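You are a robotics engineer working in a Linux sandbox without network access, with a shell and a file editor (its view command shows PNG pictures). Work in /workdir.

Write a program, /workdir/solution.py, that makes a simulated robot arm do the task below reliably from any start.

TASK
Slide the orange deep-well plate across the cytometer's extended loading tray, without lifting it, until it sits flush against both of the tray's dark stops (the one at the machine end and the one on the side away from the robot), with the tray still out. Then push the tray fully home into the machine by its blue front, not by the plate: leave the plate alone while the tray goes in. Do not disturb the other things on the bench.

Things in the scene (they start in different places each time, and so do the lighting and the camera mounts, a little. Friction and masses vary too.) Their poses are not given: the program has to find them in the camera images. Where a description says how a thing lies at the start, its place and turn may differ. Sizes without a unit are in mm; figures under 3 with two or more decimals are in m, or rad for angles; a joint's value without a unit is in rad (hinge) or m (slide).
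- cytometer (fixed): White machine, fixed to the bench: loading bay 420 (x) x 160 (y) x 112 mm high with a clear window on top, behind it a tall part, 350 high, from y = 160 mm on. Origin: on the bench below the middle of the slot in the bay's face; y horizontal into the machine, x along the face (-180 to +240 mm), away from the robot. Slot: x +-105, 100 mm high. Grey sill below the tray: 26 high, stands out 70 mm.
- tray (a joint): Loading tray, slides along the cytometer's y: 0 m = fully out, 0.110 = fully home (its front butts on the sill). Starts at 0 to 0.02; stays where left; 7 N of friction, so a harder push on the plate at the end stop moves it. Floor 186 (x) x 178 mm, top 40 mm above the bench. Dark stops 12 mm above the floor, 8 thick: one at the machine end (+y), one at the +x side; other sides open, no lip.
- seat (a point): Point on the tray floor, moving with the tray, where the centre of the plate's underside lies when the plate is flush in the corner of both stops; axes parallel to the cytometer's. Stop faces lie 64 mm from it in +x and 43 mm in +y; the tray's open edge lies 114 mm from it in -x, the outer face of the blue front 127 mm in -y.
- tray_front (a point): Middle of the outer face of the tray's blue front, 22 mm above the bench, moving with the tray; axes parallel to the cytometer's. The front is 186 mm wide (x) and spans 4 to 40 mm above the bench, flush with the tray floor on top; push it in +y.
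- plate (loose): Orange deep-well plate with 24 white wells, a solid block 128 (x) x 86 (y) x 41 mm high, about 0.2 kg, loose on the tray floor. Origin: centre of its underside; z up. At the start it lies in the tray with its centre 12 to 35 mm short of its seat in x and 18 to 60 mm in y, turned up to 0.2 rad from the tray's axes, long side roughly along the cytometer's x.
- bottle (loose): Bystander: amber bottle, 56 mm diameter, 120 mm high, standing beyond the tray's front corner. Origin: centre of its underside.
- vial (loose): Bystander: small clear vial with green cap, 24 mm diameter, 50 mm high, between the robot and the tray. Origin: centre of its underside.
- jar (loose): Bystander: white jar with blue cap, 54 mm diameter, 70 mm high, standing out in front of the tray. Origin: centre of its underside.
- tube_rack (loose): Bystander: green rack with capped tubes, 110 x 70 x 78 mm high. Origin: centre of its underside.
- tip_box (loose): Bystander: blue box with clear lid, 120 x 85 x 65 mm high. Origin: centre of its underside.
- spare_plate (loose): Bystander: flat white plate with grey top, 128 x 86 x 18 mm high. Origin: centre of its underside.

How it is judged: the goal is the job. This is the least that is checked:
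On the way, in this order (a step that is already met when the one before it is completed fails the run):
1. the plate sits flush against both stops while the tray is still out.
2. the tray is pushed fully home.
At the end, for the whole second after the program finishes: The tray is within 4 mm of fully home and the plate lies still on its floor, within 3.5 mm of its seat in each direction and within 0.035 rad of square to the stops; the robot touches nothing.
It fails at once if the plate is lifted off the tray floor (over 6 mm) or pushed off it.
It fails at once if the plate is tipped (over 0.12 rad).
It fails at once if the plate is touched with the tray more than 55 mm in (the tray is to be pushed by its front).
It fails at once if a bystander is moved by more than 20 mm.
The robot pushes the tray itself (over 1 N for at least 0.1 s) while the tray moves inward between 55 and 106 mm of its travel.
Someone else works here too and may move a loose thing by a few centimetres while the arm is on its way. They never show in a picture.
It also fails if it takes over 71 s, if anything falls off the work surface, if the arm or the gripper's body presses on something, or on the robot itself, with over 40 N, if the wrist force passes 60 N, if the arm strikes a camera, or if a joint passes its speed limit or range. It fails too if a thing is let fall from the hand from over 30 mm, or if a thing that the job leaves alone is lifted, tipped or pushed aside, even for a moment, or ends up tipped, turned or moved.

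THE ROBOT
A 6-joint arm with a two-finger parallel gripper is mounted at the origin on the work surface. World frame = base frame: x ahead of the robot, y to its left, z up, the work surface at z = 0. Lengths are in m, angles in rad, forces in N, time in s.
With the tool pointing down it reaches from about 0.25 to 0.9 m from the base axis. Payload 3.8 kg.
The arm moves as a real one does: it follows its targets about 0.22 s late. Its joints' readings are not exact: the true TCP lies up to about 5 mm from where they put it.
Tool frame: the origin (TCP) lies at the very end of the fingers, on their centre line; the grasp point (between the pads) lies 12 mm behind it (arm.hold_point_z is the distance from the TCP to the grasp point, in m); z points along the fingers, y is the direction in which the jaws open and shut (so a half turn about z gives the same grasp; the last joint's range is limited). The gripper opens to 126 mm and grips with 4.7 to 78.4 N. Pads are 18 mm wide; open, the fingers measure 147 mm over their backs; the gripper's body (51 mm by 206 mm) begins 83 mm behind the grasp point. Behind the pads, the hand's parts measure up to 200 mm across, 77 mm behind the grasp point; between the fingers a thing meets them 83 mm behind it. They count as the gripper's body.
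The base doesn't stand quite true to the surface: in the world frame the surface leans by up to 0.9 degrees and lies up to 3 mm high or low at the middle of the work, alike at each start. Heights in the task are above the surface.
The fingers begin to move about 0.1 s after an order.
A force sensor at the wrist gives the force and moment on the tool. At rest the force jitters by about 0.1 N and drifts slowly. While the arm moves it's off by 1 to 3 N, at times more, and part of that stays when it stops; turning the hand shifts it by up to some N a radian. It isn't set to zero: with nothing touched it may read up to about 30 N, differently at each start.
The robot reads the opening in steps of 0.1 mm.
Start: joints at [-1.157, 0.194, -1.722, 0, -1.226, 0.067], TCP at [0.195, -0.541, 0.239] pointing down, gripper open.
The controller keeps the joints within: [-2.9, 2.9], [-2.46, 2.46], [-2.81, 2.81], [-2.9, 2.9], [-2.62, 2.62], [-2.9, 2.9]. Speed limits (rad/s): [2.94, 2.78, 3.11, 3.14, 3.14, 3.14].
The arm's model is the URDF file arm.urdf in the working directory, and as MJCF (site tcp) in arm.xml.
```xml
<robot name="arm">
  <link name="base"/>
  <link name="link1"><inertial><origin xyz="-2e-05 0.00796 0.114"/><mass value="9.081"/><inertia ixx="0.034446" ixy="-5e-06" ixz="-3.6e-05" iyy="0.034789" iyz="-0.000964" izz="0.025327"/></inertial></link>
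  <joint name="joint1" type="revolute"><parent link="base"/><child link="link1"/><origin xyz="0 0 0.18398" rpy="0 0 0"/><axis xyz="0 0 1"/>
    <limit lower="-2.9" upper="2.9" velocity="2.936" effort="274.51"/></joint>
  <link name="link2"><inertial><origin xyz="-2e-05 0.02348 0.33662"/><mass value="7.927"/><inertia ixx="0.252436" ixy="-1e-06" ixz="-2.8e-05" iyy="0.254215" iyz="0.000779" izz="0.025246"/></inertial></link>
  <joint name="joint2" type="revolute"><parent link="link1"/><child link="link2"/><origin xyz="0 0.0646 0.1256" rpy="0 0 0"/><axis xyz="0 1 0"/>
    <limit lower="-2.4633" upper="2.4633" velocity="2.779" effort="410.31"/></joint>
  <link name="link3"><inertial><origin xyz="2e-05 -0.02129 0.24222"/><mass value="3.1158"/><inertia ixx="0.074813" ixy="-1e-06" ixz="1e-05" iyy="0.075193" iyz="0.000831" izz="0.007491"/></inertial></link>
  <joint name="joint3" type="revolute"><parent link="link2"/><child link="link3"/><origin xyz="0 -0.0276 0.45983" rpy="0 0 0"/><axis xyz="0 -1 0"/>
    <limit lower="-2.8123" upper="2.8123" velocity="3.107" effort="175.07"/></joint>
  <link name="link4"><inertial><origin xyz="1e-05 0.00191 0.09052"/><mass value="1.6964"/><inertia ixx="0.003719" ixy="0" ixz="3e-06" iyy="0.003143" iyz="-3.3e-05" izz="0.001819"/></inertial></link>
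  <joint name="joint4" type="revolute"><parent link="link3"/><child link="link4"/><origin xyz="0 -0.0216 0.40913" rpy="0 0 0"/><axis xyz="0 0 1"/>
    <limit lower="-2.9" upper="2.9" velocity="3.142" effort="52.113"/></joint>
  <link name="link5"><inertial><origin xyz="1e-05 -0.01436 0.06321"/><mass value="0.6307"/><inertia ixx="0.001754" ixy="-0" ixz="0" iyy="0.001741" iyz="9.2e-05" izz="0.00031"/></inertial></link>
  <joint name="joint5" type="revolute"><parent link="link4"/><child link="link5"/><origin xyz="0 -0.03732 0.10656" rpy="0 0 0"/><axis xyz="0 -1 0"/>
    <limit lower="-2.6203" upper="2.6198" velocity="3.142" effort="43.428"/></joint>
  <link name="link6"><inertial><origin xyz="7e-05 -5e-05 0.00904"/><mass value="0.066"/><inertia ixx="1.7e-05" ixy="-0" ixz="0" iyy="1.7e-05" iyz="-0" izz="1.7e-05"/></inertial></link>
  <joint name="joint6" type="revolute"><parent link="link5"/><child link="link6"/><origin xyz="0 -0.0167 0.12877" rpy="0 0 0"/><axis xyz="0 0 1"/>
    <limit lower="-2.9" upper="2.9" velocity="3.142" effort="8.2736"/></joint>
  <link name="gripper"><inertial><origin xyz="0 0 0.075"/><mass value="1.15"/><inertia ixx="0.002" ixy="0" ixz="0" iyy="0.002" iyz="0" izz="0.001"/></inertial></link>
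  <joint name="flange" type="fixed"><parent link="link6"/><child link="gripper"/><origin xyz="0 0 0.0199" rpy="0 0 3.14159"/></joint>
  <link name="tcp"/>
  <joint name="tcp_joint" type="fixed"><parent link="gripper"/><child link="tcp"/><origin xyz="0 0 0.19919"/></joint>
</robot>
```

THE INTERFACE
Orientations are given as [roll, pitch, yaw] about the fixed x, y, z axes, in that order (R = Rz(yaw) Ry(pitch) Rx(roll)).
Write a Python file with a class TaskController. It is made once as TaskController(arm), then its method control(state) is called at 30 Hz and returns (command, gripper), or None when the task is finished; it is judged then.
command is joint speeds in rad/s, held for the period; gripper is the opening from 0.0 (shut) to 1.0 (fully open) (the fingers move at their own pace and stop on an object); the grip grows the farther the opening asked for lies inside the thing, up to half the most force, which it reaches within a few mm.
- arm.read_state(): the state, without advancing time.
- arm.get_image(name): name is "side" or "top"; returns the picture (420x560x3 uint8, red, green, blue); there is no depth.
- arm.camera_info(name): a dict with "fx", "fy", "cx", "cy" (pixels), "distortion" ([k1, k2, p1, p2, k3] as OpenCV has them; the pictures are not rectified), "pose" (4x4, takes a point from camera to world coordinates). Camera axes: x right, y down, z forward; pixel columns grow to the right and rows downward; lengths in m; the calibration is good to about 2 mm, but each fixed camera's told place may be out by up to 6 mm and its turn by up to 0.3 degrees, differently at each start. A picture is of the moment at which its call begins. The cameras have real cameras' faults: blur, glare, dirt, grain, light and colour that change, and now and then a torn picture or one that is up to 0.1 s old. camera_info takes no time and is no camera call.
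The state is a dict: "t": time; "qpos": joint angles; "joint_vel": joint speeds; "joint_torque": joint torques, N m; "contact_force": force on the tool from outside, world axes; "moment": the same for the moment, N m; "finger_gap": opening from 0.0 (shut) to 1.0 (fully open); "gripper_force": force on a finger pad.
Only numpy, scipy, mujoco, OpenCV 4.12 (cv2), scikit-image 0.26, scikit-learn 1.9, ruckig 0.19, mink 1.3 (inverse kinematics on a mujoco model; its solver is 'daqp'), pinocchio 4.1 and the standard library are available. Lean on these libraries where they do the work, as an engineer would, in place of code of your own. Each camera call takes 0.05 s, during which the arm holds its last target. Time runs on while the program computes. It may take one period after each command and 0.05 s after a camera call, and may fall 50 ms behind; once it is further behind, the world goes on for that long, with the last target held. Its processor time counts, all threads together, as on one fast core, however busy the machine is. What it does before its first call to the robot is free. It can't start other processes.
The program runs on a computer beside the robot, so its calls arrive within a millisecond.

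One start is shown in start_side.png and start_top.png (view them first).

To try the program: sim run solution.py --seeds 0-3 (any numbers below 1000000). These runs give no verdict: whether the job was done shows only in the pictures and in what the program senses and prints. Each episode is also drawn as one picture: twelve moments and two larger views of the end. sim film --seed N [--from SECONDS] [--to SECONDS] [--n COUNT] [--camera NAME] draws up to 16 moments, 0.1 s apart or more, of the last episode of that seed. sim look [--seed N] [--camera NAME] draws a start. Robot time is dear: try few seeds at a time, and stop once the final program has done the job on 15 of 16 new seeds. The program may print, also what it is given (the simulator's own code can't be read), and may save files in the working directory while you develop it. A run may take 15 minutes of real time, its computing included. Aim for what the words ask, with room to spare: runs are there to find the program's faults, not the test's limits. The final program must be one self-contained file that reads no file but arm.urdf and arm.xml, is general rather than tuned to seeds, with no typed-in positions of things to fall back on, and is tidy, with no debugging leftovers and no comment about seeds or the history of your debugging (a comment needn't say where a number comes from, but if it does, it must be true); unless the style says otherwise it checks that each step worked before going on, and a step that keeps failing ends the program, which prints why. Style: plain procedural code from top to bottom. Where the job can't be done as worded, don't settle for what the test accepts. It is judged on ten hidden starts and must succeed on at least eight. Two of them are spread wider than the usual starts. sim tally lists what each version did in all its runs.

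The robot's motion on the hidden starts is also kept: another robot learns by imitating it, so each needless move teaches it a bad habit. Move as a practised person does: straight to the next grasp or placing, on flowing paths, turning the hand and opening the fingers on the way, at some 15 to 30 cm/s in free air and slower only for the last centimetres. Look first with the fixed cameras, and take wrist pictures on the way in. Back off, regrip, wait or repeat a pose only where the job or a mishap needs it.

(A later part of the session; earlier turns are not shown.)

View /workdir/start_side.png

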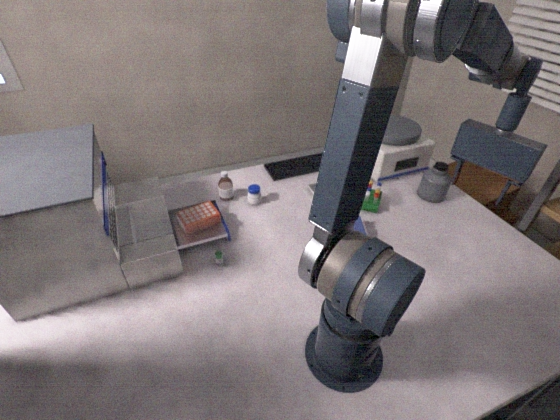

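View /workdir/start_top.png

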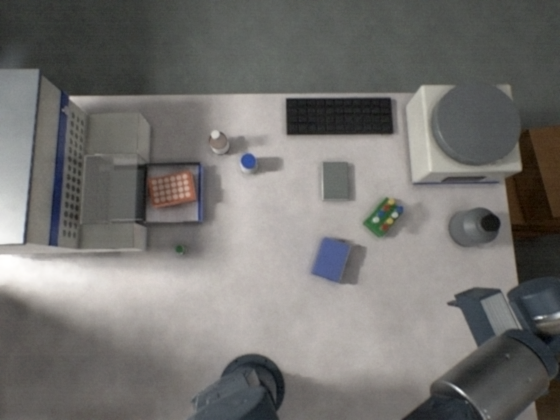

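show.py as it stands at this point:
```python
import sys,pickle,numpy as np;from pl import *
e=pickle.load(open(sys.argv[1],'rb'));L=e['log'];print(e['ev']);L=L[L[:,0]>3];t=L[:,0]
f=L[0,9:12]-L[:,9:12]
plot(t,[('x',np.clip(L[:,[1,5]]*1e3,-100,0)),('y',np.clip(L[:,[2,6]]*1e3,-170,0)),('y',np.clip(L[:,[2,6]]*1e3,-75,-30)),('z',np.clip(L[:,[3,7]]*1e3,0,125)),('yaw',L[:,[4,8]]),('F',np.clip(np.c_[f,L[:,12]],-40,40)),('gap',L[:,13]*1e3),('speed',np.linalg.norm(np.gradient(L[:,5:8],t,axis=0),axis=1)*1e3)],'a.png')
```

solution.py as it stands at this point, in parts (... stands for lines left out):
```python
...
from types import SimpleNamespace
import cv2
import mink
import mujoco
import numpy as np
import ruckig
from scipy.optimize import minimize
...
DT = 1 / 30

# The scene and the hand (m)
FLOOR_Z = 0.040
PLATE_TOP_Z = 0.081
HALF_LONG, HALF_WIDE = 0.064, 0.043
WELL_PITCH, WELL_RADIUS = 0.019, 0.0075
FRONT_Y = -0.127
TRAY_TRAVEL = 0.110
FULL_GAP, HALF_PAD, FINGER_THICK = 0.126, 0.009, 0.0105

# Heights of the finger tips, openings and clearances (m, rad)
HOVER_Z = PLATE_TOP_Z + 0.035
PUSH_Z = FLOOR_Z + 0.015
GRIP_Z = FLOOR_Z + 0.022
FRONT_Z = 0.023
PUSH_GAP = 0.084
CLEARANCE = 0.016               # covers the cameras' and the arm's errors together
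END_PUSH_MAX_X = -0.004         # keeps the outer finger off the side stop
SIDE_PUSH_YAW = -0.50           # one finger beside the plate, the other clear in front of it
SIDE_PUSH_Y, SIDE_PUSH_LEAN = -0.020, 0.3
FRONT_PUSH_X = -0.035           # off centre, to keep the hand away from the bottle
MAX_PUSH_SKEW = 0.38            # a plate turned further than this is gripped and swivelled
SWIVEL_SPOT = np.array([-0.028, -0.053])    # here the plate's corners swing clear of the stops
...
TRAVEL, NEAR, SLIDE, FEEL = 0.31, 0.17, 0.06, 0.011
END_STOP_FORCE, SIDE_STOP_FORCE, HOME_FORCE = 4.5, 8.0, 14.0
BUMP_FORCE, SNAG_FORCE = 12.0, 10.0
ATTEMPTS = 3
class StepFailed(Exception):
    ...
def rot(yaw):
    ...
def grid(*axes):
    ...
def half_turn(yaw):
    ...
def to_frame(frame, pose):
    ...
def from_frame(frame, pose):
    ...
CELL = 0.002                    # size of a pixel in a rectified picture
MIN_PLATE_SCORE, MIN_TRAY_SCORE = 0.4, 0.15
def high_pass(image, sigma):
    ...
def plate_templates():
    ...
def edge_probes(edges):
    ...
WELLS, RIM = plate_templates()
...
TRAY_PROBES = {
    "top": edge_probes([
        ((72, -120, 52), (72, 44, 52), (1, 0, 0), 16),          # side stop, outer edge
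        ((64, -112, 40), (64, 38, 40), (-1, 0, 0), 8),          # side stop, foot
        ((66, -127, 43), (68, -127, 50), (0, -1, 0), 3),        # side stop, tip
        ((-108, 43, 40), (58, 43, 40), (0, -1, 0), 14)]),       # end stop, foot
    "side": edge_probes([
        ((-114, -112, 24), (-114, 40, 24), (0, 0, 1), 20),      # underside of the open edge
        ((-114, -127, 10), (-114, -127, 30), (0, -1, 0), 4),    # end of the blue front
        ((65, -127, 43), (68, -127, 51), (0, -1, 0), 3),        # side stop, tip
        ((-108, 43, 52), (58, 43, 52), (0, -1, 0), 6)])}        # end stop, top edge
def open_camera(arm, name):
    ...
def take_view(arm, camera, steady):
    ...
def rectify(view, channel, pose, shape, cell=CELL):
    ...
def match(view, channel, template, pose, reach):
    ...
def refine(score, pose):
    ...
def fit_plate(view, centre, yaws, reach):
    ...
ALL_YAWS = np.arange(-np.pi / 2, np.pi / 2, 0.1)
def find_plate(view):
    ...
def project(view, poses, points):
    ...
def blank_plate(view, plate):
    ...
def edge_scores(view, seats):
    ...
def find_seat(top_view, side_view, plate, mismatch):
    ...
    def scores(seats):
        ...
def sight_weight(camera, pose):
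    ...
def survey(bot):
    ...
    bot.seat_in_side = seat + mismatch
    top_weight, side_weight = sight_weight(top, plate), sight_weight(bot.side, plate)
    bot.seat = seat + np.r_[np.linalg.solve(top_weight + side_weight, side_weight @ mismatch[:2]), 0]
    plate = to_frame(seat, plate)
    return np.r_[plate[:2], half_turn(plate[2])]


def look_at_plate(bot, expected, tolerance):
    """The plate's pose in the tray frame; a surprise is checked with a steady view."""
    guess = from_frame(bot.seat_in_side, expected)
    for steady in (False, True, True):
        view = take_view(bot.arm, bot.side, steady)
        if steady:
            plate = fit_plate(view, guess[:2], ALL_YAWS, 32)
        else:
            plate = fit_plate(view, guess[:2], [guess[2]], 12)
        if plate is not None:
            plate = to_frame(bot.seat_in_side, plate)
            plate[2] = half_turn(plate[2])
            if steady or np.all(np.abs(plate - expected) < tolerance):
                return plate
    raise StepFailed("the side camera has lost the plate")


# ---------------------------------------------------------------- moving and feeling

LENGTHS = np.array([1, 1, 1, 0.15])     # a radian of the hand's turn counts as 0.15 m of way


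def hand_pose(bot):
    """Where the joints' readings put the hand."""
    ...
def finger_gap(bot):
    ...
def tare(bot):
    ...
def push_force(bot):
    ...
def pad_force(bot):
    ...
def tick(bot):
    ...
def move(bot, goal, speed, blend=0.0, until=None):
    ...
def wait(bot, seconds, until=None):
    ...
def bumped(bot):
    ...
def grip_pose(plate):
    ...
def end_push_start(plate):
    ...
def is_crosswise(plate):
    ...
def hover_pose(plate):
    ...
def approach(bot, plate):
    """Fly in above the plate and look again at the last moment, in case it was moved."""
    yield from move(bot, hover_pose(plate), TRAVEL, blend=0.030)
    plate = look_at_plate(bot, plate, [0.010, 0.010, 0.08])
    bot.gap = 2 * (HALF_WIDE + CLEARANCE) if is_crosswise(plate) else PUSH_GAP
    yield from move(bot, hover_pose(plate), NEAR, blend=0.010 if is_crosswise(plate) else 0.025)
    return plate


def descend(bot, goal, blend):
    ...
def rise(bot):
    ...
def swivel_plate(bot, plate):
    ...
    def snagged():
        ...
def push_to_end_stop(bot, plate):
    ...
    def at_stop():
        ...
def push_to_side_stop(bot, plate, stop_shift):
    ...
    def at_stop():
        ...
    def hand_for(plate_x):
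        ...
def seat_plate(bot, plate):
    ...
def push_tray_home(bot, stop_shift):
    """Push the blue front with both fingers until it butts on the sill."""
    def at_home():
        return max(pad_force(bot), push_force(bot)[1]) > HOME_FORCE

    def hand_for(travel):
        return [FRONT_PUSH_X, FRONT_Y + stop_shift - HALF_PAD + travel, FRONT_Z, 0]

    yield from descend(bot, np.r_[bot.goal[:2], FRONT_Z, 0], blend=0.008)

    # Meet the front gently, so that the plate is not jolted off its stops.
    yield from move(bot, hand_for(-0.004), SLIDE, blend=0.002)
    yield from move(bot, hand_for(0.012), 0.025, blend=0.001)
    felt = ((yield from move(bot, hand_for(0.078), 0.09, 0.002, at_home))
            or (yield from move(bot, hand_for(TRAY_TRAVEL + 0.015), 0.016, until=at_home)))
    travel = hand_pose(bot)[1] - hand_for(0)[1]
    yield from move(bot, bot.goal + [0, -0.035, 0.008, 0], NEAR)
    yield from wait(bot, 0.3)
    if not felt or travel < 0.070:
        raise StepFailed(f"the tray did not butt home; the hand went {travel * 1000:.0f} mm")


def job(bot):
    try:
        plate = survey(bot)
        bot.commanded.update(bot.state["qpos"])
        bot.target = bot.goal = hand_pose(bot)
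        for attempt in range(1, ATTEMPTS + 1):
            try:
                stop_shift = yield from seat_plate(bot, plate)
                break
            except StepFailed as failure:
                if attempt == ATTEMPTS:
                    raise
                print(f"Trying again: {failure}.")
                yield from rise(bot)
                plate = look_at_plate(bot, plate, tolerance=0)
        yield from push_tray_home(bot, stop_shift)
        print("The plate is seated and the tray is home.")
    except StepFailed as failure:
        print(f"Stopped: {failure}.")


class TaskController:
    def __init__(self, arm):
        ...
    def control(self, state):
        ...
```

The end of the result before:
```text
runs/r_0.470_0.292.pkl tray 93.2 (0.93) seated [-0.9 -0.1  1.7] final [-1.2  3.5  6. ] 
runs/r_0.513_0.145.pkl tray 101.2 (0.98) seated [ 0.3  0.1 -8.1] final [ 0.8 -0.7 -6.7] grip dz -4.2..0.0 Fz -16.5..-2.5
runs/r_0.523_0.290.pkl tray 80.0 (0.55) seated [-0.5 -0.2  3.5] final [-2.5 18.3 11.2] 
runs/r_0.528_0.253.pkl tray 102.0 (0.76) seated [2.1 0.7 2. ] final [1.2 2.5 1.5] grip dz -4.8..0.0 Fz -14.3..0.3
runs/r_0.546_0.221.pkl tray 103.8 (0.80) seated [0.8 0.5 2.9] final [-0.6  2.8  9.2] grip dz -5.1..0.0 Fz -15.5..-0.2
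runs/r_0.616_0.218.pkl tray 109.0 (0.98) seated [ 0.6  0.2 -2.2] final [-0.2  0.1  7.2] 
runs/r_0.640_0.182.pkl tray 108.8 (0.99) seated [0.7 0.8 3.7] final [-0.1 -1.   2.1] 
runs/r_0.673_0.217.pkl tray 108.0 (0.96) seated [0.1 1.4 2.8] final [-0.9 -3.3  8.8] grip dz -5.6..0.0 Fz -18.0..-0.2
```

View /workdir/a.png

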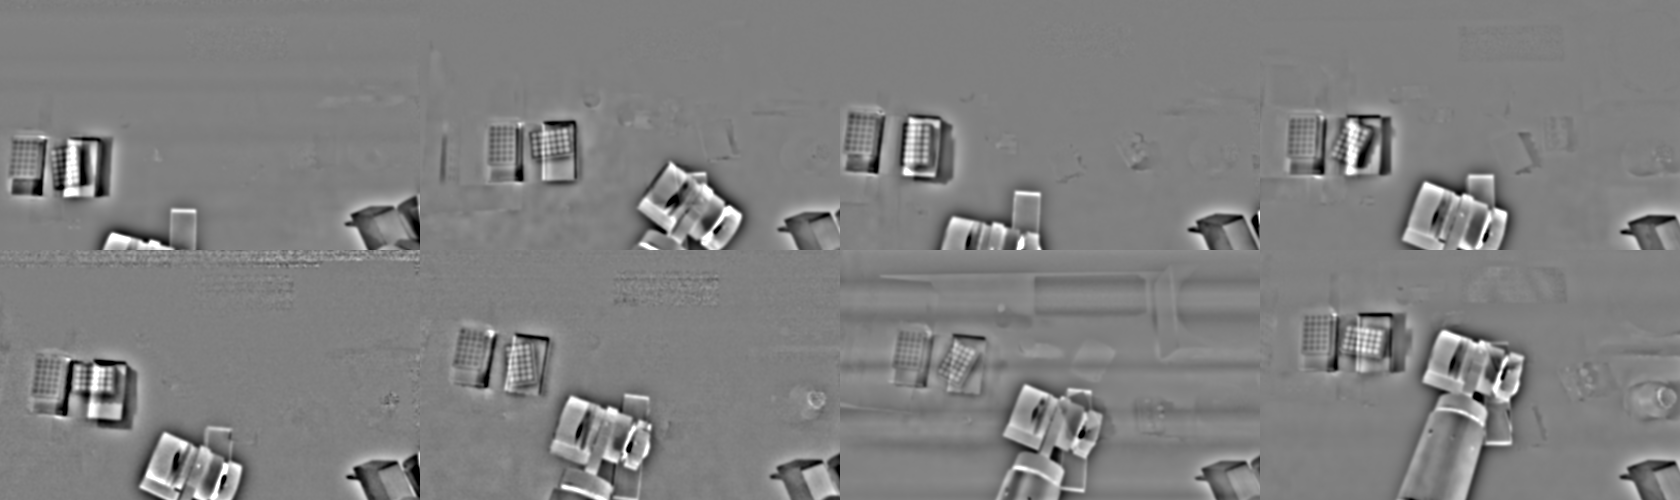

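```bash
cd /workdir; python - <<'E'
s=open('solution.py').read()
a=s.index('def look_at_plate');b=s.index('# ---------------------------------------------------------------- moving')
s=s[:a]+'''def look_at_plate(bot, expected, tolerance):
    """The plate's pose in the tray frame.  One picture will do if it shows about what was
    expected; a surprise is checked with a steady view and a wider search."""
    guess = from_frame(bot.seat_in_side, expected)
    plate = fit_plate(take_view(bot.arm, bot.side, steady=False), guess[:2], [guess[2]], 12)
    if plate is not None:
        plate = to_frame(bot.seat_in_side, plate)
        if np.all(np.abs(plate - expected) < tolerance):
            return plate
    for _ in range(ATTEMPTS):
        plate = fit_plate(take_view(bot.arm, bot.side, steady=True), guess[:2], ALL_YAWS, 32)
        if plate is not None:
            plate = to_frame(bot.seat_in_side, plate)
            return np.r_[plate[:2], half_turn(plate[2])]
    raise StepFailed("the side camera has lost the plate")


'''+s[b:]
s=s.replace('''    plate = look_at_plate(bot, plate, [0.010, 0.010, 0.08])
''','''    seen = look_at_plate(bot, plate, [0.010, 0.010, 0.08])
    if np.any(np.abs(seen - plate) > [0.002, 0.002, 0.025]):
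        plate = seen
''')
s=s.replace("look_at_plate(bot, plate, tolerance=0)","look_at_plate(bot, plate, [0.002, 0.002, 0.025])")
a=s.index('    felt = ((yield from move(bot, hand_for(0.078)');b=s.index('def job')
s=s[:a]+'''    yield from move(bot, hand_for(0.072), 0.09, 0.002, at_home)
    for _ in range(ATTEMPTS):
        felt = yield from move(bot, hand_for(TRAY_TRAVEL + 0.015), 0.017, until=at_home)
        travel = hand_pose(bot)[1] - hand_for(0)[1]
        yield from move(bot, np.add(hand_for(travel - 0.030), [0, 0, 0.005, 0]), NEAR)
        yield from wait(bot, 0.3)
        if felt and travel > MIN_HOME_TRAVEL:
            return
    raise StepFailed(f"the tray does not butt home; the hand went {travel * 1000:.0f} mm")


'''+s[b:]
s=s.replace("TRAY_TRAVEL = 0.110\n","TRAY_TRAVEL, MIN_HOME_TRAVEL = 0.110, 0.070     # the tray may start part of the way in\n")
open('solution.py','w').write(s)
E
cat > inj.txt <<'E'

_sv=survey
def survey(bot):
    p=_sv(bot);return p+[0.015,0.03,0.12]
_ps=push_to_side_stop;_n=[0]
def push_to_side_stop(bot,plate,shift):
    _n[0]+=1
    if _n[0]==1 and bot.seat[0]>.55: return
    yield from _ps(bot,plate,shift)
E
rm runs/*; cat solution.py wrap.txt inj.txt > dev.py; sim run dev.py --seeds 120,125,128 | grep -v drawn; ls runs; python show.py runs/r_0.516*; cat solution.py
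```

View /workdir/a.png

```text
seed 120: ran (30.74 s, 0.19 s of it while the program computed)
  peaks (forces smoothed over 0.04 s; joint_speed as a share of its limit): {'wrist_N': 38.41, 'joint_speed': 0.67}
  printed:
    look t=3.19+0.20 [    8.9   -10.9 -1430.5] -> [   -5.9   -40.9 -1545.9]
    look t=8.89+0.05 [-28. -53.   0.] -> [-31.  -53.8 -17.1]
    stop shift -0.3
    look t=12.47+0.05 [-31.   0.   0.] -> [-31.   -0.4  -2.3]
    look t=13.19+0.20 [ 0.  -0.4 -2.3] -> [-30.9  -0.2  -2.6]
    Trying again: the plate is not flush in the corner.
    look t=13.86+0.20 [    8.9   -10.9 -1430.5] -> [-30.9  -0.1  -0.8]
    look t=14.49+0.05 [-30.9  -0.1  -0.8] -> [-30.9  -0.1  -0.8]
    stop shift 1.1
    look t=17.31+0.05 [-30.9   0.    0. ] -> [-30.5   0.6   0.6]
    look t=21.59+0.05 [0.  0.6 0.6] -> [-0.6  0.9  4.7]
    The plate is seated and the tray is home.
    done at 26.4 seat [0.552 0.148 0.036]
seed 125: ran (25.81 s, 0.17 s of it while the program computed)
  peaks (forces smoothed over 0.04 s; joint_speed as a share of its limit): {'wrist_N': 32.22, 'joint_speed': 0.34}
  printed:
    look t=3.21+0.20 [-21.  -32.2  82.9] -> [-36.  -62.4 -44.8]
    stop shift -2.0
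    look t=6.94+0.05 [-36.   0.   0.] -> [-33.5   0.6  -4.9]
    look t=7.66+0.20 [ 0.   0.6 -4.9] -> [-33.5   0.6  -1.9]
    Trying again: the plate is not flush in the corner.
    look t=8.32+0.20 [-21.  -32.2  82.9] -> [-33.4   0.6  -2.9]
    look t=8.96+0.05 [-33.4   0.6  -2.9] -> [-33.4   0.6  -2.9]
    stop shift -0.8
    look t=11.57+0.05 [-33.4   0.    0. ] -> [-33.3   1.7  -3.6]
    look t=16.09+0.05 [ 0.   1.7 -3.6] -> [0.1 2.2 5.6]
    The plate is seated and the tray is home.
    done at 21.5 seat [ 0.558  0.151 -0.085]
seed 128: ran (20.17 s, 0.07 s of it while the program computed)
  peaks (forces smoothed over 0.04 s; joint_speed as a share of its limit): {'wrist_N': 29.66, 'joint_speed': 0.36}
  printed:
    look t=3.21+0.20 [ -8.3   7.7 125.5] -> [-23.4 -22.3   0.3]
    stop shift -3.7
    look t=6.04+0.05 [-23.4   0.    0. ] -> [-22.1   0.4  -4.5]
    look t=10.36+0.05 [ 0.   0.4 -4.5] -> [-1.3  0.4 -2.8]
    The plate is seated and the tray is home.
    done at 15.8 seat [ 0.516  0.157 -0.02 ]
3 run
r_0.516_0.157.pkl
r_0.552_0.148.pkl
r_0.558_0.151.pkl
[(0.0, 'approach'), (3.2083, 'push_to_end_stop'), (6.0417, 'push_to_side_stop'), (10.3583, 'push_tray_home')]
"""Seat the deep-well plate in the corner of the cytometer's tray, then push the tray home.

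The cameras find the plate by its wells and the tray by its dark stops; the stops
themselves are met by touch.  The steps are generators that yield one command a period.

A flat pose is (x, y, yaw).  A hand pose is (x, y, z, yaw), with the fingers pointing down
and yaw the direction in which the jaws open.  Once the tray is found, both are given in
the tray frame: origin on the bench below the seat, axes those of the cytometer.
"""
from types import SimpleNamespace

import cv2
import mink
import mujoco
import numpy as np
import ruckig
from scipy.optimize import minimize

cv2.setNumThreads(1)
cv2.ipp.setUseIPP(False)        # small templates match faster without it

DT = 1 / 30

# The scene and the hand (m)
FLOOR_Z = 0.040
PLATE_TOP_Z = 0.081
HALF_LONG, HALF_WIDE = 0.064, 0.043
WELL_PITCH, WELL_RADIUS = 0.019, 0.0075
FRONT_Y = -0.127
TRAY_TRAVEL, MIN_HOME_TRAVEL = 0.110, 0.070     # the tray may start part of the way in
FULL_GAP, HALF_PAD, FINGER_THICK = 0.126, 0.009, 0.0105

# Heights of the finger tips, openings and clearances (m, rad)
HOVER_Z = PLATE_TOP_Z + 0.035
PUSH_Z = FLOOR_Z + 0.015
GRIP_Z = FLOOR_Z + 0.022
FRONT_Z = 0.023
PUSH_GAP = 0.084
CLEARANCE = 0.016               # covers the cameras' and the arm's errors together
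END_PUSH_MAX_X = -0.004         # keeps the outer finger off the side stop
SIDE_PUSH_YAW = -0.50           # one finger beside the plate, the other clear in front of it
SIDE_PUSH_Y, SIDE_PUSH_LEAN = -0.020, 0.3
FRONT_PUSH_X = -0.035           # off centre, to keep the hand away from the bottle
MAX_PUSH_SKEW = 0.38            # a plate turned further than this is gripped and swivelled
SWIVEL_SPOT = np.array([-0.028, -0.053])    # here the plate's corners swing clear of the stops

# Speeds (m/s) and forces (N)
TRAVEL, NEAR, SLIDE, FEEL = 0.31, 0.17, 0.06, 0.011
END_STOP_FORCE, SIDE_STOP_FORCE, HOME_FORCE = 4.5, 8.0, 14.0
BUMP_FORCE, SNAG_FORCE = 12.0, 10.0

ATTEMPTS = 3


class StepFailed(Exception):
    """A step did not work; the message says why."""


def rot(yaw):
    return np.array([[np.cos(yaw), -np.sin(yaw)], [np.sin(yaw), np.cos(yaw)]])


def grid(*axes):
    return np.stack(np.meshgrid(*axes, indexing="ij"), -1).reshape(-1, len(axes))


def half_turn(yaw):
    """The same direction of a thing with two alike ends, within +-pi/2."""
    return (yaw + np.pi / 2) % np.pi - np.pi / 2


def to_frame(frame, pose):
    return np.r_[rot(frame[2]).T @ (pose[:2] - frame[:2]), pose[2:-1], pose[-1] - frame[2]]


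def from_frame(frame, pose):
    return np.r_[frame[:2] + rot(frame[2]) @ pose[:2], pose[2:-1], pose[-1] + frame[2]]


# ---------------------------------------------------------------- seeing

CELL = 0.002                    # size of a pixel in a rectified picture
MIN_PLATE_SCORE, MIN_TRAY_SCORE = 0.4, 0.15


def high_pass(image, sigma):
    return image - cv2.GaussianBlur(image, (0, 0), sigma)


def plate_templates():
    """The plate's top seen from above: its pattern of wells, and how orange it is."""
    cells = grid(np.arange(-31, 32), np.arange(-20, 21)) * CELL
    wells = grid(np.arange(6) - 2.5, np.arange(4) - 1.5) * WELL_PITCH
    distance = np.linalg.norm(cells[:, None] - wells, axis=2).min(1).reshape(63, 41)
    white = (1 / (1 + np.exp((distance - WELL_RADIUS) / 0.0015))).astype(np.float32)
    return high_pass(white, 3.2), -cv2.GaussianBlur(white, (0, 0), 2.0)


def edge_probes(edges):
    """Points along the tray's edges: those on the darker side first, then those on the lighter."""
    points = np.vstack([np.linspace(start, end, count) for start, end, _, count in edges])
    steps = np.vstack([np.tile(lighter, (count, 1)) for _, _, lighter, count in edges])
    return np.vstack([points - 3 * steps, points + 3 * steps]) / 1000


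WELLS, RIM = plate_templates()

# The edges that each camera sees: start and end (mm), direction of the lighter side, probes
TRAY_PROBES = {
    "top": edge_probes([
        ((72, -120, 52), (72, 44, 52), (1, 0, 0), 16),          # side stop, outer edge
        ((64, -112, 40), (64, 38, 40), (-1, 0, 0), 8),          # side stop, foot
        ((66, -127, 43), (68, -127, 50), (0, -1, 0), 3),        # side stop, tip
        ((-108, 43, 40), (58, 43, 40), (0, -1, 0), 14)]),       # end stop, foot
    "side": edge_probes([
        ((-114, -112, 24), (-114, 40, 24), (0, 0, 1), 20),      # underside of the open edge
        ((-114, -127, 10), (-114, -127, 30), (0, -1, 0), 4),    # end of the blue front
        ((65, -127, 43), (68, -127, 51), (0, -1, 0), 3),        # side stop, tip
        ((-108, 43, 52), (58, 43, 52), (0, -1, 0), 6)])}        # end stop, top edge


def open_camera(arm, name):
    info = arm.camera_info(name)
    k = np.array([[info["fx"], 0, info["cx"]], [0, info["fy"], info["cy"]], [0, 0, 1]])
    maps = cv2.initUndistortRectifyMap(k, np.asarray(info["distortion"]), None, k,
                                       (560, 420), cv2.CV_32FC1)
    pose = np.asarray(info["pose"])
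    return SimpleNamespace(name=name, maps=maps, place=pose[:3, 3],
                           projection=k @ np.linalg.inv(pose)[:3])


def take_view(arm, camera, steady):
    """Channels that change little with the light.  A steady view is the median of three pictures."""
    picture = arm.get_image(camera.name)
    if steady:
        second, third = arm.get_image(camera.name), arm.get_image(camera.name)
        picture = np.clip(picture, np.minimum(second, third), np.maximum(second, third))
    picture = cv2.remap(picture, *camera.maps, cv2.INTER_CUBIC)
    red, green, blue = cv2.split(np.log(picture.astype(np.float32) + 10))
    detail = high_pass(green, 2.0)
    return SimpleNamespace(
        name=camera.name, projection=camera.projection,
        grey=(red + green + blue) / 3,
        orange=cv2.GaussianBlur(red - green, (0, 0), 0.8),
        dots=detail / np.sqrt(cv2.GaussianBlur(detail * detail, (0, 0), 3) + 0.02 ** 2))


def rectify(view, channel, pose, shape, cell=CELL):
    """The plane of the plate's top around a flat pose: rows along its x, columns along its y."""
    axes = rot(pose[2]) * cell
    to_world = np.zeros((4, 3))
    to_world[:2, :2] = axes[:, ::-1]
    to_world[:, 2] = [*(pose[:2] - axes @ (np.array(shape) - 1) / 2), PLATE_TOP_Z, 1]
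    return cv2.warpPerspective(channel, view.projection @ to_world, (shape[1], shape[0]),
                               flags=cv2.INTER_LINEAR | cv2.WARP_INVERSE_MAP,
                               borderMode=cv2.BORDER_REPLICATE)


def match(view, channel, template, pose, reach):
    patch = rectify(view, channel, pose, np.array(template.shape) + 2 * reach)
    return cv2.matchTemplate(patch, template, cv2.TM_CCOEFF_NORMED)


def refine(score, pose):
    """Climb to the best flat pose nearby; returns it and its score."""
    simplex = np.vstack([pose, pose + np.diag([0.002, 0.002, 0.02])])
    best = minimize(lambda p: -score(p), pose, method="Nelder-Mead",
                    options=dict(initial_simplex=simplex, xatol=1e-3, fatol=3e-4, maxfev=90))
    return best.x, -best.fun


def fit_plate(view, centre, yaws, reach):
    """The plate's pose in the world, within `reach` cells of `centre`, or None."""
    best_score, best = -np.inf, None
    for yaw in yaws:
        pose = np.r_[centre, yaw]
        scores = (match(view, view.dots, WELLS, pose, reach)
                  + match(view, view.orange, RIM, pose, reach))
        if scores.max() > best_score:
            cell = np.array(np.unravel_index(scores.argmax(), scores.shape))
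            best_score, best = scores.max(), from_frame(pose, np.r_[(cell - reach) * CELL, 0])
    pose, score = refine(lambda p: match(view, view.dots, WELLS, p, 0).item(), best)
    return pose if score > MIN_PLATE_SCORE else None


ALL_YAWS = np.arange(-np.pi / 2, np.pi / 2, 0.1)


def find_plate(view):
    """Try the most orange patches within the arm's reach for the plate's wells."""
    cell, size = 0.006, 301
    orange = rectify(view, view.orange, np.zeros(3), (size, size), cell)
    strength = (cv2.blur(orange, (21, 21)) - cv2.blur(orange, (45, 45))).ravel()
    places = (grid(np.arange(size), np.arange(size)) - size // 2) * cell
    strength[(np.linalg.norm(places, axis=1) > 0.9) | (places[:, 0] < 0)] = -np.inf
    for _ in range(4):
        place = places[strength.argmax()]
        plate = fit_plate(view, place, ALL_YAWS, 24)
        if plate is not None:
            return plate
        strength[np.linalg.norm(places - place, axis=1) < 0.08] = -np.inf
    return None


def project(view, poses, points):
    """Pixel columns and rows of a thing's points, for each of several flat poses."""
    cos, sin = np.cos(poses[:, 2]), np.sin(poses[:, 2])
    frames = np.tile(np.eye(4), (len(poses), 1, 1))
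    frames[:, 0, 0], frames[:, 0, 1], frames[:, 1, 0], frames[:, 1, 1] = cos, -sin, sin, cos
    frames[:, :2, 3] = poses[:, :2]
    points = np.c_[points, np.ones(len(points))].T.astype(np.float32)
    u, v, w = np.moveaxis((view.projection @ frames).astype(np.float32) @ points, 1, 0)
    return u / w, v / w


def blank_plate(view, plate):
    """Keep the plate's own edges out of the search for the tray's."""
    corners = grid([-HALF_LONG, HALF_LONG], [-HALF_WIDE, HALF_WIDE], [FLOOR_Z, PLATE_TOP_Z])
    outline = np.vstack(project(view, plate[None], corners)).T.round().astype(np.int32)
    cv2.fillConvexPoly(view.grey, cv2.convexHull(outline), np.nan)


def edge_scores(view, seats):
    """How well the tray's edges show, for each of several poses of the seat."""
    grey = cv2.remap(view.grey, *project(view, seats, TRAY_PROBES[view.name]), cv2.INTER_LINEAR)
    dark, light = np.hsplit(grey, 2)
    return np.nan_to_num(np.tanh(light - dark)).mean(1)


def find_seat(top_view, side_view, plate, mismatch):
    """The seat's pose as the top camera has it, or None.  The side camera sees things shifted
    by `mismatch`.  The plate lies on the tray, and the tray's x points away from the robot."""
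    def scores(seats):
        return (edge_scores(top_view, seats) + edge_scores(side_view, seats + mismatch)) / 2

    blank_plate(top_view, plate)
    blank_plate(side_view, plate + mismatch)
    shifts = grid(np.arange(-0.026, 0.076, 0.004), np.arange(-0.006, 0.104, 0.004))
    yaws = np.arctan2(plate[1], plate[0]) + np.arange(-1.1, 0.4, 0.04)
    seats = np.vstack([np.c_[plate[:2] + shifts @ rot(yaw).T, np.full(len(shifts), yaw)]
                       for yaw in yaws])
    seat, score = refine(lambda pose: scores(pose[None]).item(), seats[scores(seats).argmax()])
    return seat if score > MIN_TRAY_SCORE else None


def sight_weight(camera, pose):
    """A camera places a thing well across its line of sight and badly along it."""
    ray = np.r_[pose[:2], PLATE_TOP_Z] - camera.place
    return np.eye(2) - np.outer(ray[:2], ray[:2]) / (ray @ ray)


def survey(bot):
    """Find the plate and the seat with both cameras and set up the tray frame."""
    top = open_camera(bot.arm, "top")
    bot.side = open_camera(bot.arm, "side")
    for _ in range(ATTEMPTS):
        top_view = take_view(bot.arm, top, steady=True)
        side_view = take_view(bot.arm, bot.side, steady=True)
        plate = find_plate(top_view)
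        if plate is None:
            continue
        side_plate = fit_plate(side_view, plate[:2], [plate[2]], 22)
        if side_plate is None:
            continue
        mismatch = np.r_[side_plate[:2] - plate[:2], 0]
        seat = find_seat(top_view, side_view, plate, mismatch)
        if seat is not None:
            break
    else:
        raise StepFailed("the cameras do not show the plate on the tray")

    # The arm will hide the tray from above, so later looks use the side camera.
    bot.seat_in_side = seat + mismatch
    top_weight, side_weight = sight_weight(top, plate), sight_weight(bot.side, plate)
    bot.seat = seat + np.r_[np.linalg.solve(top_weight + side_weight, side_weight @ mismatch[:2]), 0]
    plate = to_frame(seat, plate)
    return np.r_[plate[:2], half_turn(plate[2])]


def look_at_plate(bot, expected, tolerance):
    """The plate's pose in the tray frame.  One picture will do if it shows about what was
    expected; a surprise is checked with a steady view and a wider search."""
    guess = from_frame(bot.seat_in_side, expected)
    plate = fit_plate(take_view(bot.arm, bot.side, steady=False), guess[:2], [guess[2]], 12)
    if plate is not None:
        plate = to_frame(bot.seat_in_side, plate)
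        if np.all(np.abs(plate - expected) < tolerance):
            return plate
    for _ in range(ATTEMPTS):
        plate = fit_plate(take_view(bot.arm, bot.side, steady=True), guess[:2], ALL_YAWS, 32)
        if plate is not None:
            plate = to_frame(bot.seat_in_side, plate)
            return np.r_[plate[:2], half_turn(plate[2])]
    raise StepFailed("the side camera has lost the plate")


# ---------------------------------------------------------------- moving and feeling

LENGTHS = np.array([1, 1, 1, 0.15])     # a radian of the hand's turn counts as 0.15 m of way


def hand_pose(bot):
    """Where the joints' readings put the hand."""
    bot.measured.update(bot.state["qpos"])
    tcp = bot.measured.get_transform_frame_to_world("tcp", "site")
    yaw = bot.state["qpos"][0] - bot.state["qpos"][5] - np.pi / 2
    return to_frame(bot.seat, np.r_[tcp.translation(), yaw])


def finger_gap(bot):
    return bot.state["finger_gap"] * FULL_GAP


def tare(bot):
    bot.force_zero = np.mean(bot.recent_forces, axis=0)


def push_force(bot):
    """The force with which the hand pushes, in the tray's axes."""
    force = bot.force_zero - bot.state["contact_force"]
    return np.r_[rot(bot.seat[2]).T @ force[:2], force[2]]


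def pad_force(bot):
    """The load on the two pads together; it is free of the wrist sensor's drift."""
    return 2 * bot.state["gripper_force"]


def tick(bot):
    """One period: advance the legs under way and command the joints to follow."""
    for leg in bot.legs:
        leg.time = min(leg.time + DT, leg.profile.duration)
        done = leg.profile.at_time(leg.time)[0][0]
        bot.target = bot.target + leg.direction * (done - leg.done)
        leg.done = done
    bot.legs = [leg for leg in bot.legs if leg.time < leg.profile.duration]

    x, y, z, yaw = from_frame(bot.seat, bot.target)
    rotation = mink.SO3.from_rpy_radians(np.pi, 0, yaw + np.pi / 2)
    bot.reach.set_target(mink.SE3.from_rotation_and_translation(rotation, np.array([x, y, z])))
    before = bot.commanded.q
    for _ in range(2):
        speeds = mink.solve_ik(bot.commanded, [bot.reach], DT, "daqp", damping=1e-8)
        bot.commanded.integrate_inplace(speeds, DT)
    yield (bot.commanded.q - before) / DT, bot.gap / FULL_GAP
    bot.recent_forces = bot.recent_forces[-7:] + [bot.state["contact_force"]]


def move(bot, goal, speed, blend=0.0, until=None):
    """Go straight to a hand pose.  Returns `blend` short of it, so that the next move flows on
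    from this one; or stops and returns True as soon as `until()` holds."""
    way = np.asarray(goal) - bot.goal
    length = np.linalg.norm(way * LENGTHS)
    if length > 1e-5:
        limits = ruckig.InputParameter(1)
        limits.target_position = [length]
        limits.max_velocity, limits.max_acceleration, limits.max_jerk = [speed], [0.8], [8.0]
        profile = ruckig.Trajectory(1)
        ruckig.Ruckig(1).calculate(limits, profile)
        bot.legs.append(SimpleNamespace(direction=way / length, profile=profile, time=0, done=0))
        bot.goal = np.array(goal)
    while bot.legs and np.linalg.norm((bot.goal - bot.target) * LENGTHS) > blend:
        if until and until():
            bot.legs, bot.goal = [], bot.target
            return True
        yield from tick(bot)
    return False


def wait(bot, seconds, until=None):
    for _ in range(round(seconds / DT)):
        if until and until():
            return True
        yield from tick(bot)
    return False


def bumped(bot):
    return np.linalg.norm(push_force(bot)) > BUMP_FORCE


# ---------------------------------------------------------------- the steps

def grip_pose(plate):
    """Grip across the plate's width, as far off its middle as keeps the far finger off the machine."""
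    sin, cos = abs(np.sin(plate[2])), np.cos(plate[2])
    far_finger = plate[1] + (HALF_WIDE + CLEARANCE + FINGER_THICK) * cos + HALF_PAD * sin
    along = -np.sign(plate[2]) * np.clip((far_finger - 0.025) / sin, 0, 0.035)
    return np.array([along, 0, GRIP_Z, -np.pi / 2])


def end_push_start(plate):
    """Both fingers just in front of the plate's long side, square to the tray."""
    sin, cos = np.sin(plate[2]), np.cos(plate[2])
    x = min(plate[0] + HALF_WIDE * sin, END_PUSH_MAX_X)
    y = plate[1] - HALF_WIDE * cos - HALF_LONG * abs(sin) - HALF_PAD - CLEARANCE
    return np.array([x, y, PUSH_Z, 0])


def is_crosswise(plate):
    return abs(plate[2]) > MAX_PUSH_SKEW


def hover_pose(plate):
    if is_crosswise(plate):
        pose = from_frame(plate, grip_pose(plate))
    else:
        pose = end_push_start(plate) - [0, 0.012, 0, 0]
    return np.r_[pose[:2], HOVER_Z, pose[3]]


def approach(bot, plate):
    """Fly in above the plate and look again at the last moment, in case it was moved."""
    yield from move(bot, hover_pose(plate), TRAVEL, blend=0.030)
    seen = look_at_plate(bot, plate, [0.010, 0.010, 0.08])
    if np.any(np.abs(seen - plate) > [0.002, 0.002, 0.025]):
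        plate = seen
    bot.gap = 2 * (HALF_WIDE + CLEARANCE) if is_crosswise(plate) else PUSH_GAP
    yield from move(bot, hover_pose(plate), NEAR, blend=0.010 if is_crosswise(plate) else 0.025)
    return plate


def descend(bot, goal, blend):
    tare(bot)
    if (yield from move(bot, goal, NEAR, blend, lambda: bumped(bot))):
        raise StepFailed("a finger met something on the way down")


def rise(bot):
    yield from move(bot, np.r_[bot.goal[:2], HOVER_Z, bot.goal[3]], NEAR, blend=0.010)


def swivel_plate(bot, plate):
    """Grip a crosswise plate and turn it square while it stays on the floor."""
    grip = grip_pose(plate)
    yield from descend(bot, from_frame(plate, grip), blend=0)
    yield from wait(bot, 0.1)

    # A light grip lets the pads slip up or down, so the plate is not pressed into the floor.
    bot.gap = 2 * HALF_WIDE - 0.00015
    held = yield from wait(bot, 1.5, until=lambda: (
        pad_force(bot) > 3 and abs(finger_gap(bot) - 2 * HALF_WIDE) < 0.003))

    def snagged():
        return np.linalg.norm(push_force(bot)[:2]) > SNAG_FORCE

    square = np.r_[SWIVEL_SPOT, 0]
    caught = False
    if held:
        clear = np.r_[SWIVEL_SPOT, 0.9 * plate[2]]
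        caught = ((yield from move(bot, from_frame(clear, grip), SLIDE, 0.004, snagged))
                  or (yield from move(bot, from_frame(square, grip), NEAR, until=snagged)))
        yield from wait(bot, 0.15)

    bot.gap = 2 * HALF_WIDE + 0.024
    yield from wait(bot, 1.5, until=lambda: finger_gap(bot) > bot.gap - 0.010)
    if not held:
        raise StepFailed("the fingers did not close on the plate")
    if caught:
        raise StepFailed("the plate caught on something while it was turned")
    yield from rise(bot)
    return square


def push_to_end_stop(bot, plate):
    """Push the long side with both fingers, which also squares the plate, then set off for
    its corner.  Returns how far along y the stop was felt from where the cameras put it."""
    def at_stop():
        return pad_force(bot) > END_STOP_FORCE or bumped(bot)

    x = min(plate[0], END_PUSH_MAX_X)
    flush_y = -HALF_WIDE - HALF_PAD
    yield from descend(bot, end_push_start(plate), blend=0.005)
    felt = ((yield from move(bot, [x, flush_y - 0.012, PUSH_Z, 0], SLIDE, 0.002, at_stop))
            or (yield from move(bot, [x, flush_y + 0.022, PUSH_Z, 0], FEEL, until=at_stop)))
    stop_shift = hand_pose(bot)[1] - flush_y
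    yield from move(bot, bot.goal - [0, 0.018, 0, 0], NEAR, blend=0.003)
    if not felt or stop_shift < -0.020:
        raise StepFailed("the end stop was not felt where it should be")
    yield from move(bot, bot.goal - [0.034, 0, 0, 0], NEAR, blend=0.012)
    return stop_shift


def push_to_side_stop(bot, plate, stop_shift):
    """Hook one pad round the plate's corner and slide the plate along the end stop."""
    def at_stop():
        return pad_force(bot) > SIDE_STOP_FORCE or bumped(bot)

    def hand_for(plate_x):
        """The pad leans its way toward the end stop, so that the plate keeps to it."""
        pad_y = SIDE_PUSH_Y + SIDE_PUSH_LEAN * max(plate_x, -0.025) + stop_shift
        pad_edge = rot(SIDE_PUSH_YAW) @ [-PUSH_GAP / 2, HALF_PAD]
        return np.r_[[plate_x - HALF_LONG, pad_y] - pad_edge, PUSH_Z, SIDE_PUSH_YAW]

    start = hand_for(plate[0] - CLEARANCE)
    yield from move(bot, [start[0] + 0.002, bot.goal[1], PUSH_Z, 0], NEAR, blend=0.012)
    if (yield from move(bot, start, NEAR, 0.006, at_stop)):
        yield from move(bot, bot.goal - [0, 0.018, 0, 0], NEAR)
        raise StepFailed("a finger caught on the plate's corner")
    felt = ((yield from move(bot, hand_for(-0.013), SLIDE, 0.002, at_stop))
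            or (yield from move(bot, hand_for(0.022), FEEL, until=at_stop)))
    yield from move(bot, bot.goal - [0.018, 0, 0, 0], NEAR, blend=0.003)
    if not felt:
        raise StepFailed("the side stop was not felt")


def seat_plate(bot, plate):
    """One go at sliding the plate into the corner; ends with the hand before the tray's front."""
    plate = yield from approach(bot, plate)
    if is_crosswise(plate):
        plate = yield from swivel_plate(bot, plate)
        plate = yield from approach(bot, plate)
        if is_crosswise(plate):
            raise StepFailed("the plate is still crosswise")

    stop_shift = yield from push_to_end_stop(bot, plate)
    at_end = look_at_plate(bot, np.array([plate[0], 0, 0]), [0.020, 0.010, 0.05])
    if at_end[1] < -0.010 or abs(at_end[2]) > 0.05:
        raise StepFailed("the plate is not square against the end stop")

    yield from push_to_side_stop(bot, at_end, stop_shift)
    before_front = [FRONT_PUSH_X, FRONT_Y + stop_shift - HALF_PAD - 0.020, PUSH_Z + 0.002, 0]
    yield from move(bot, before_front, NEAR, blend=0.010)
    flush = np.r_[0, at_end[1:]]
    tolerance = [0.004, 0.002, 0.02]
    short_x, short_y, skew = flush - look_at_plate(bot, flush, tolerance)
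    if np.any(np.greater([short_x, short_y, abs(skew)], tolerance)):
        raise StepFailed("the plate is not flush in the corner")
    return stop_shift


def push_tray_home(bot, stop_shift):
    """Push the blue front with both fingers until it butts on the sill."""
    def at_home():
        return max(pad_force(bot), push_force(bot)[1]) > HOME_FORCE

    def hand_for(travel):
        return [FRONT_PUSH_X, FRONT_Y + stop_shift - HALF_PAD + travel, FRONT_Z, 0]

    yield from descend(bot, np.r_[bot.goal[:2], FRONT_Z, 0], blend=0.008)

    # Meet the front gently, so that the plate is not jolted off its stops.
    yield from move(bot, hand_for(-0.004), SLIDE, blend=0.002)
    yield from move(bot, hand_for(0.012), 0.025, blend=0.001)
    yield from move(bot, hand_for(0.072), 0.09, 0.002, at_home)
    for _ in range(ATTEMPTS):
        felt = yield from move(bot, hand_for(TRAY_TRAVEL + 0.015), 0.017, until=at_home)
        travel = hand_pose(bot)[1] - hand_for(0)[1]
        yield from move(bot, np.add(hand_for(travel - 0.030), [0, 0, 0.005, 0]), NEAR)
        yield from wait(bot, 0.3)
        if felt and travel > MIN_HOME_TRAVEL:
            return
    raise StepFailed(f"the tray does not butt home; the hand went {travel * 1000:.0f} mm")


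def job(bot):
    try:
        plate = survey(bot)
        bot.commanded.update(bot.state["qpos"])
        bot.target = bot.goal = hand_pose(bot)
        for attempt in range(1, ATTEMPTS + 1):
            try:
                stop_shift = yield from seat_plate(bot, plate)
                break
            except StepFailed as failure:
                if attempt == ATTEMPTS:
                    raise
                print(f"Trying again: {failure}.")
                yield from rise(bot)
                plate = look_at_plate(bot, plate, [0.002, 0.002, 0.025])
        yield from push_tray_home(bot, stop_shift)
        print("The plate is seated and the tray is home.")
    except StepFailed as failure:
        print(f"Stopped: {failure}.")


class TaskController:
    def __init__(self, arm):
        model = mujoco.MjModel.from_xml_path("arm.xml")
        self.bot = SimpleNamespace(
            arm=arm, state=None, gap=FULL_GAP, legs=[], recent_forces=[],
            commanded=mink.Configuration(model), measured=mink.Configuration(model),
            reach=mink.FrameTask("tcp", "site", position_cost=1, orientation_cost=1))
        self.steps = job(self.bot)

    def control(self, state):
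        self.bot.state = state
        return next(self.steps, None)
```

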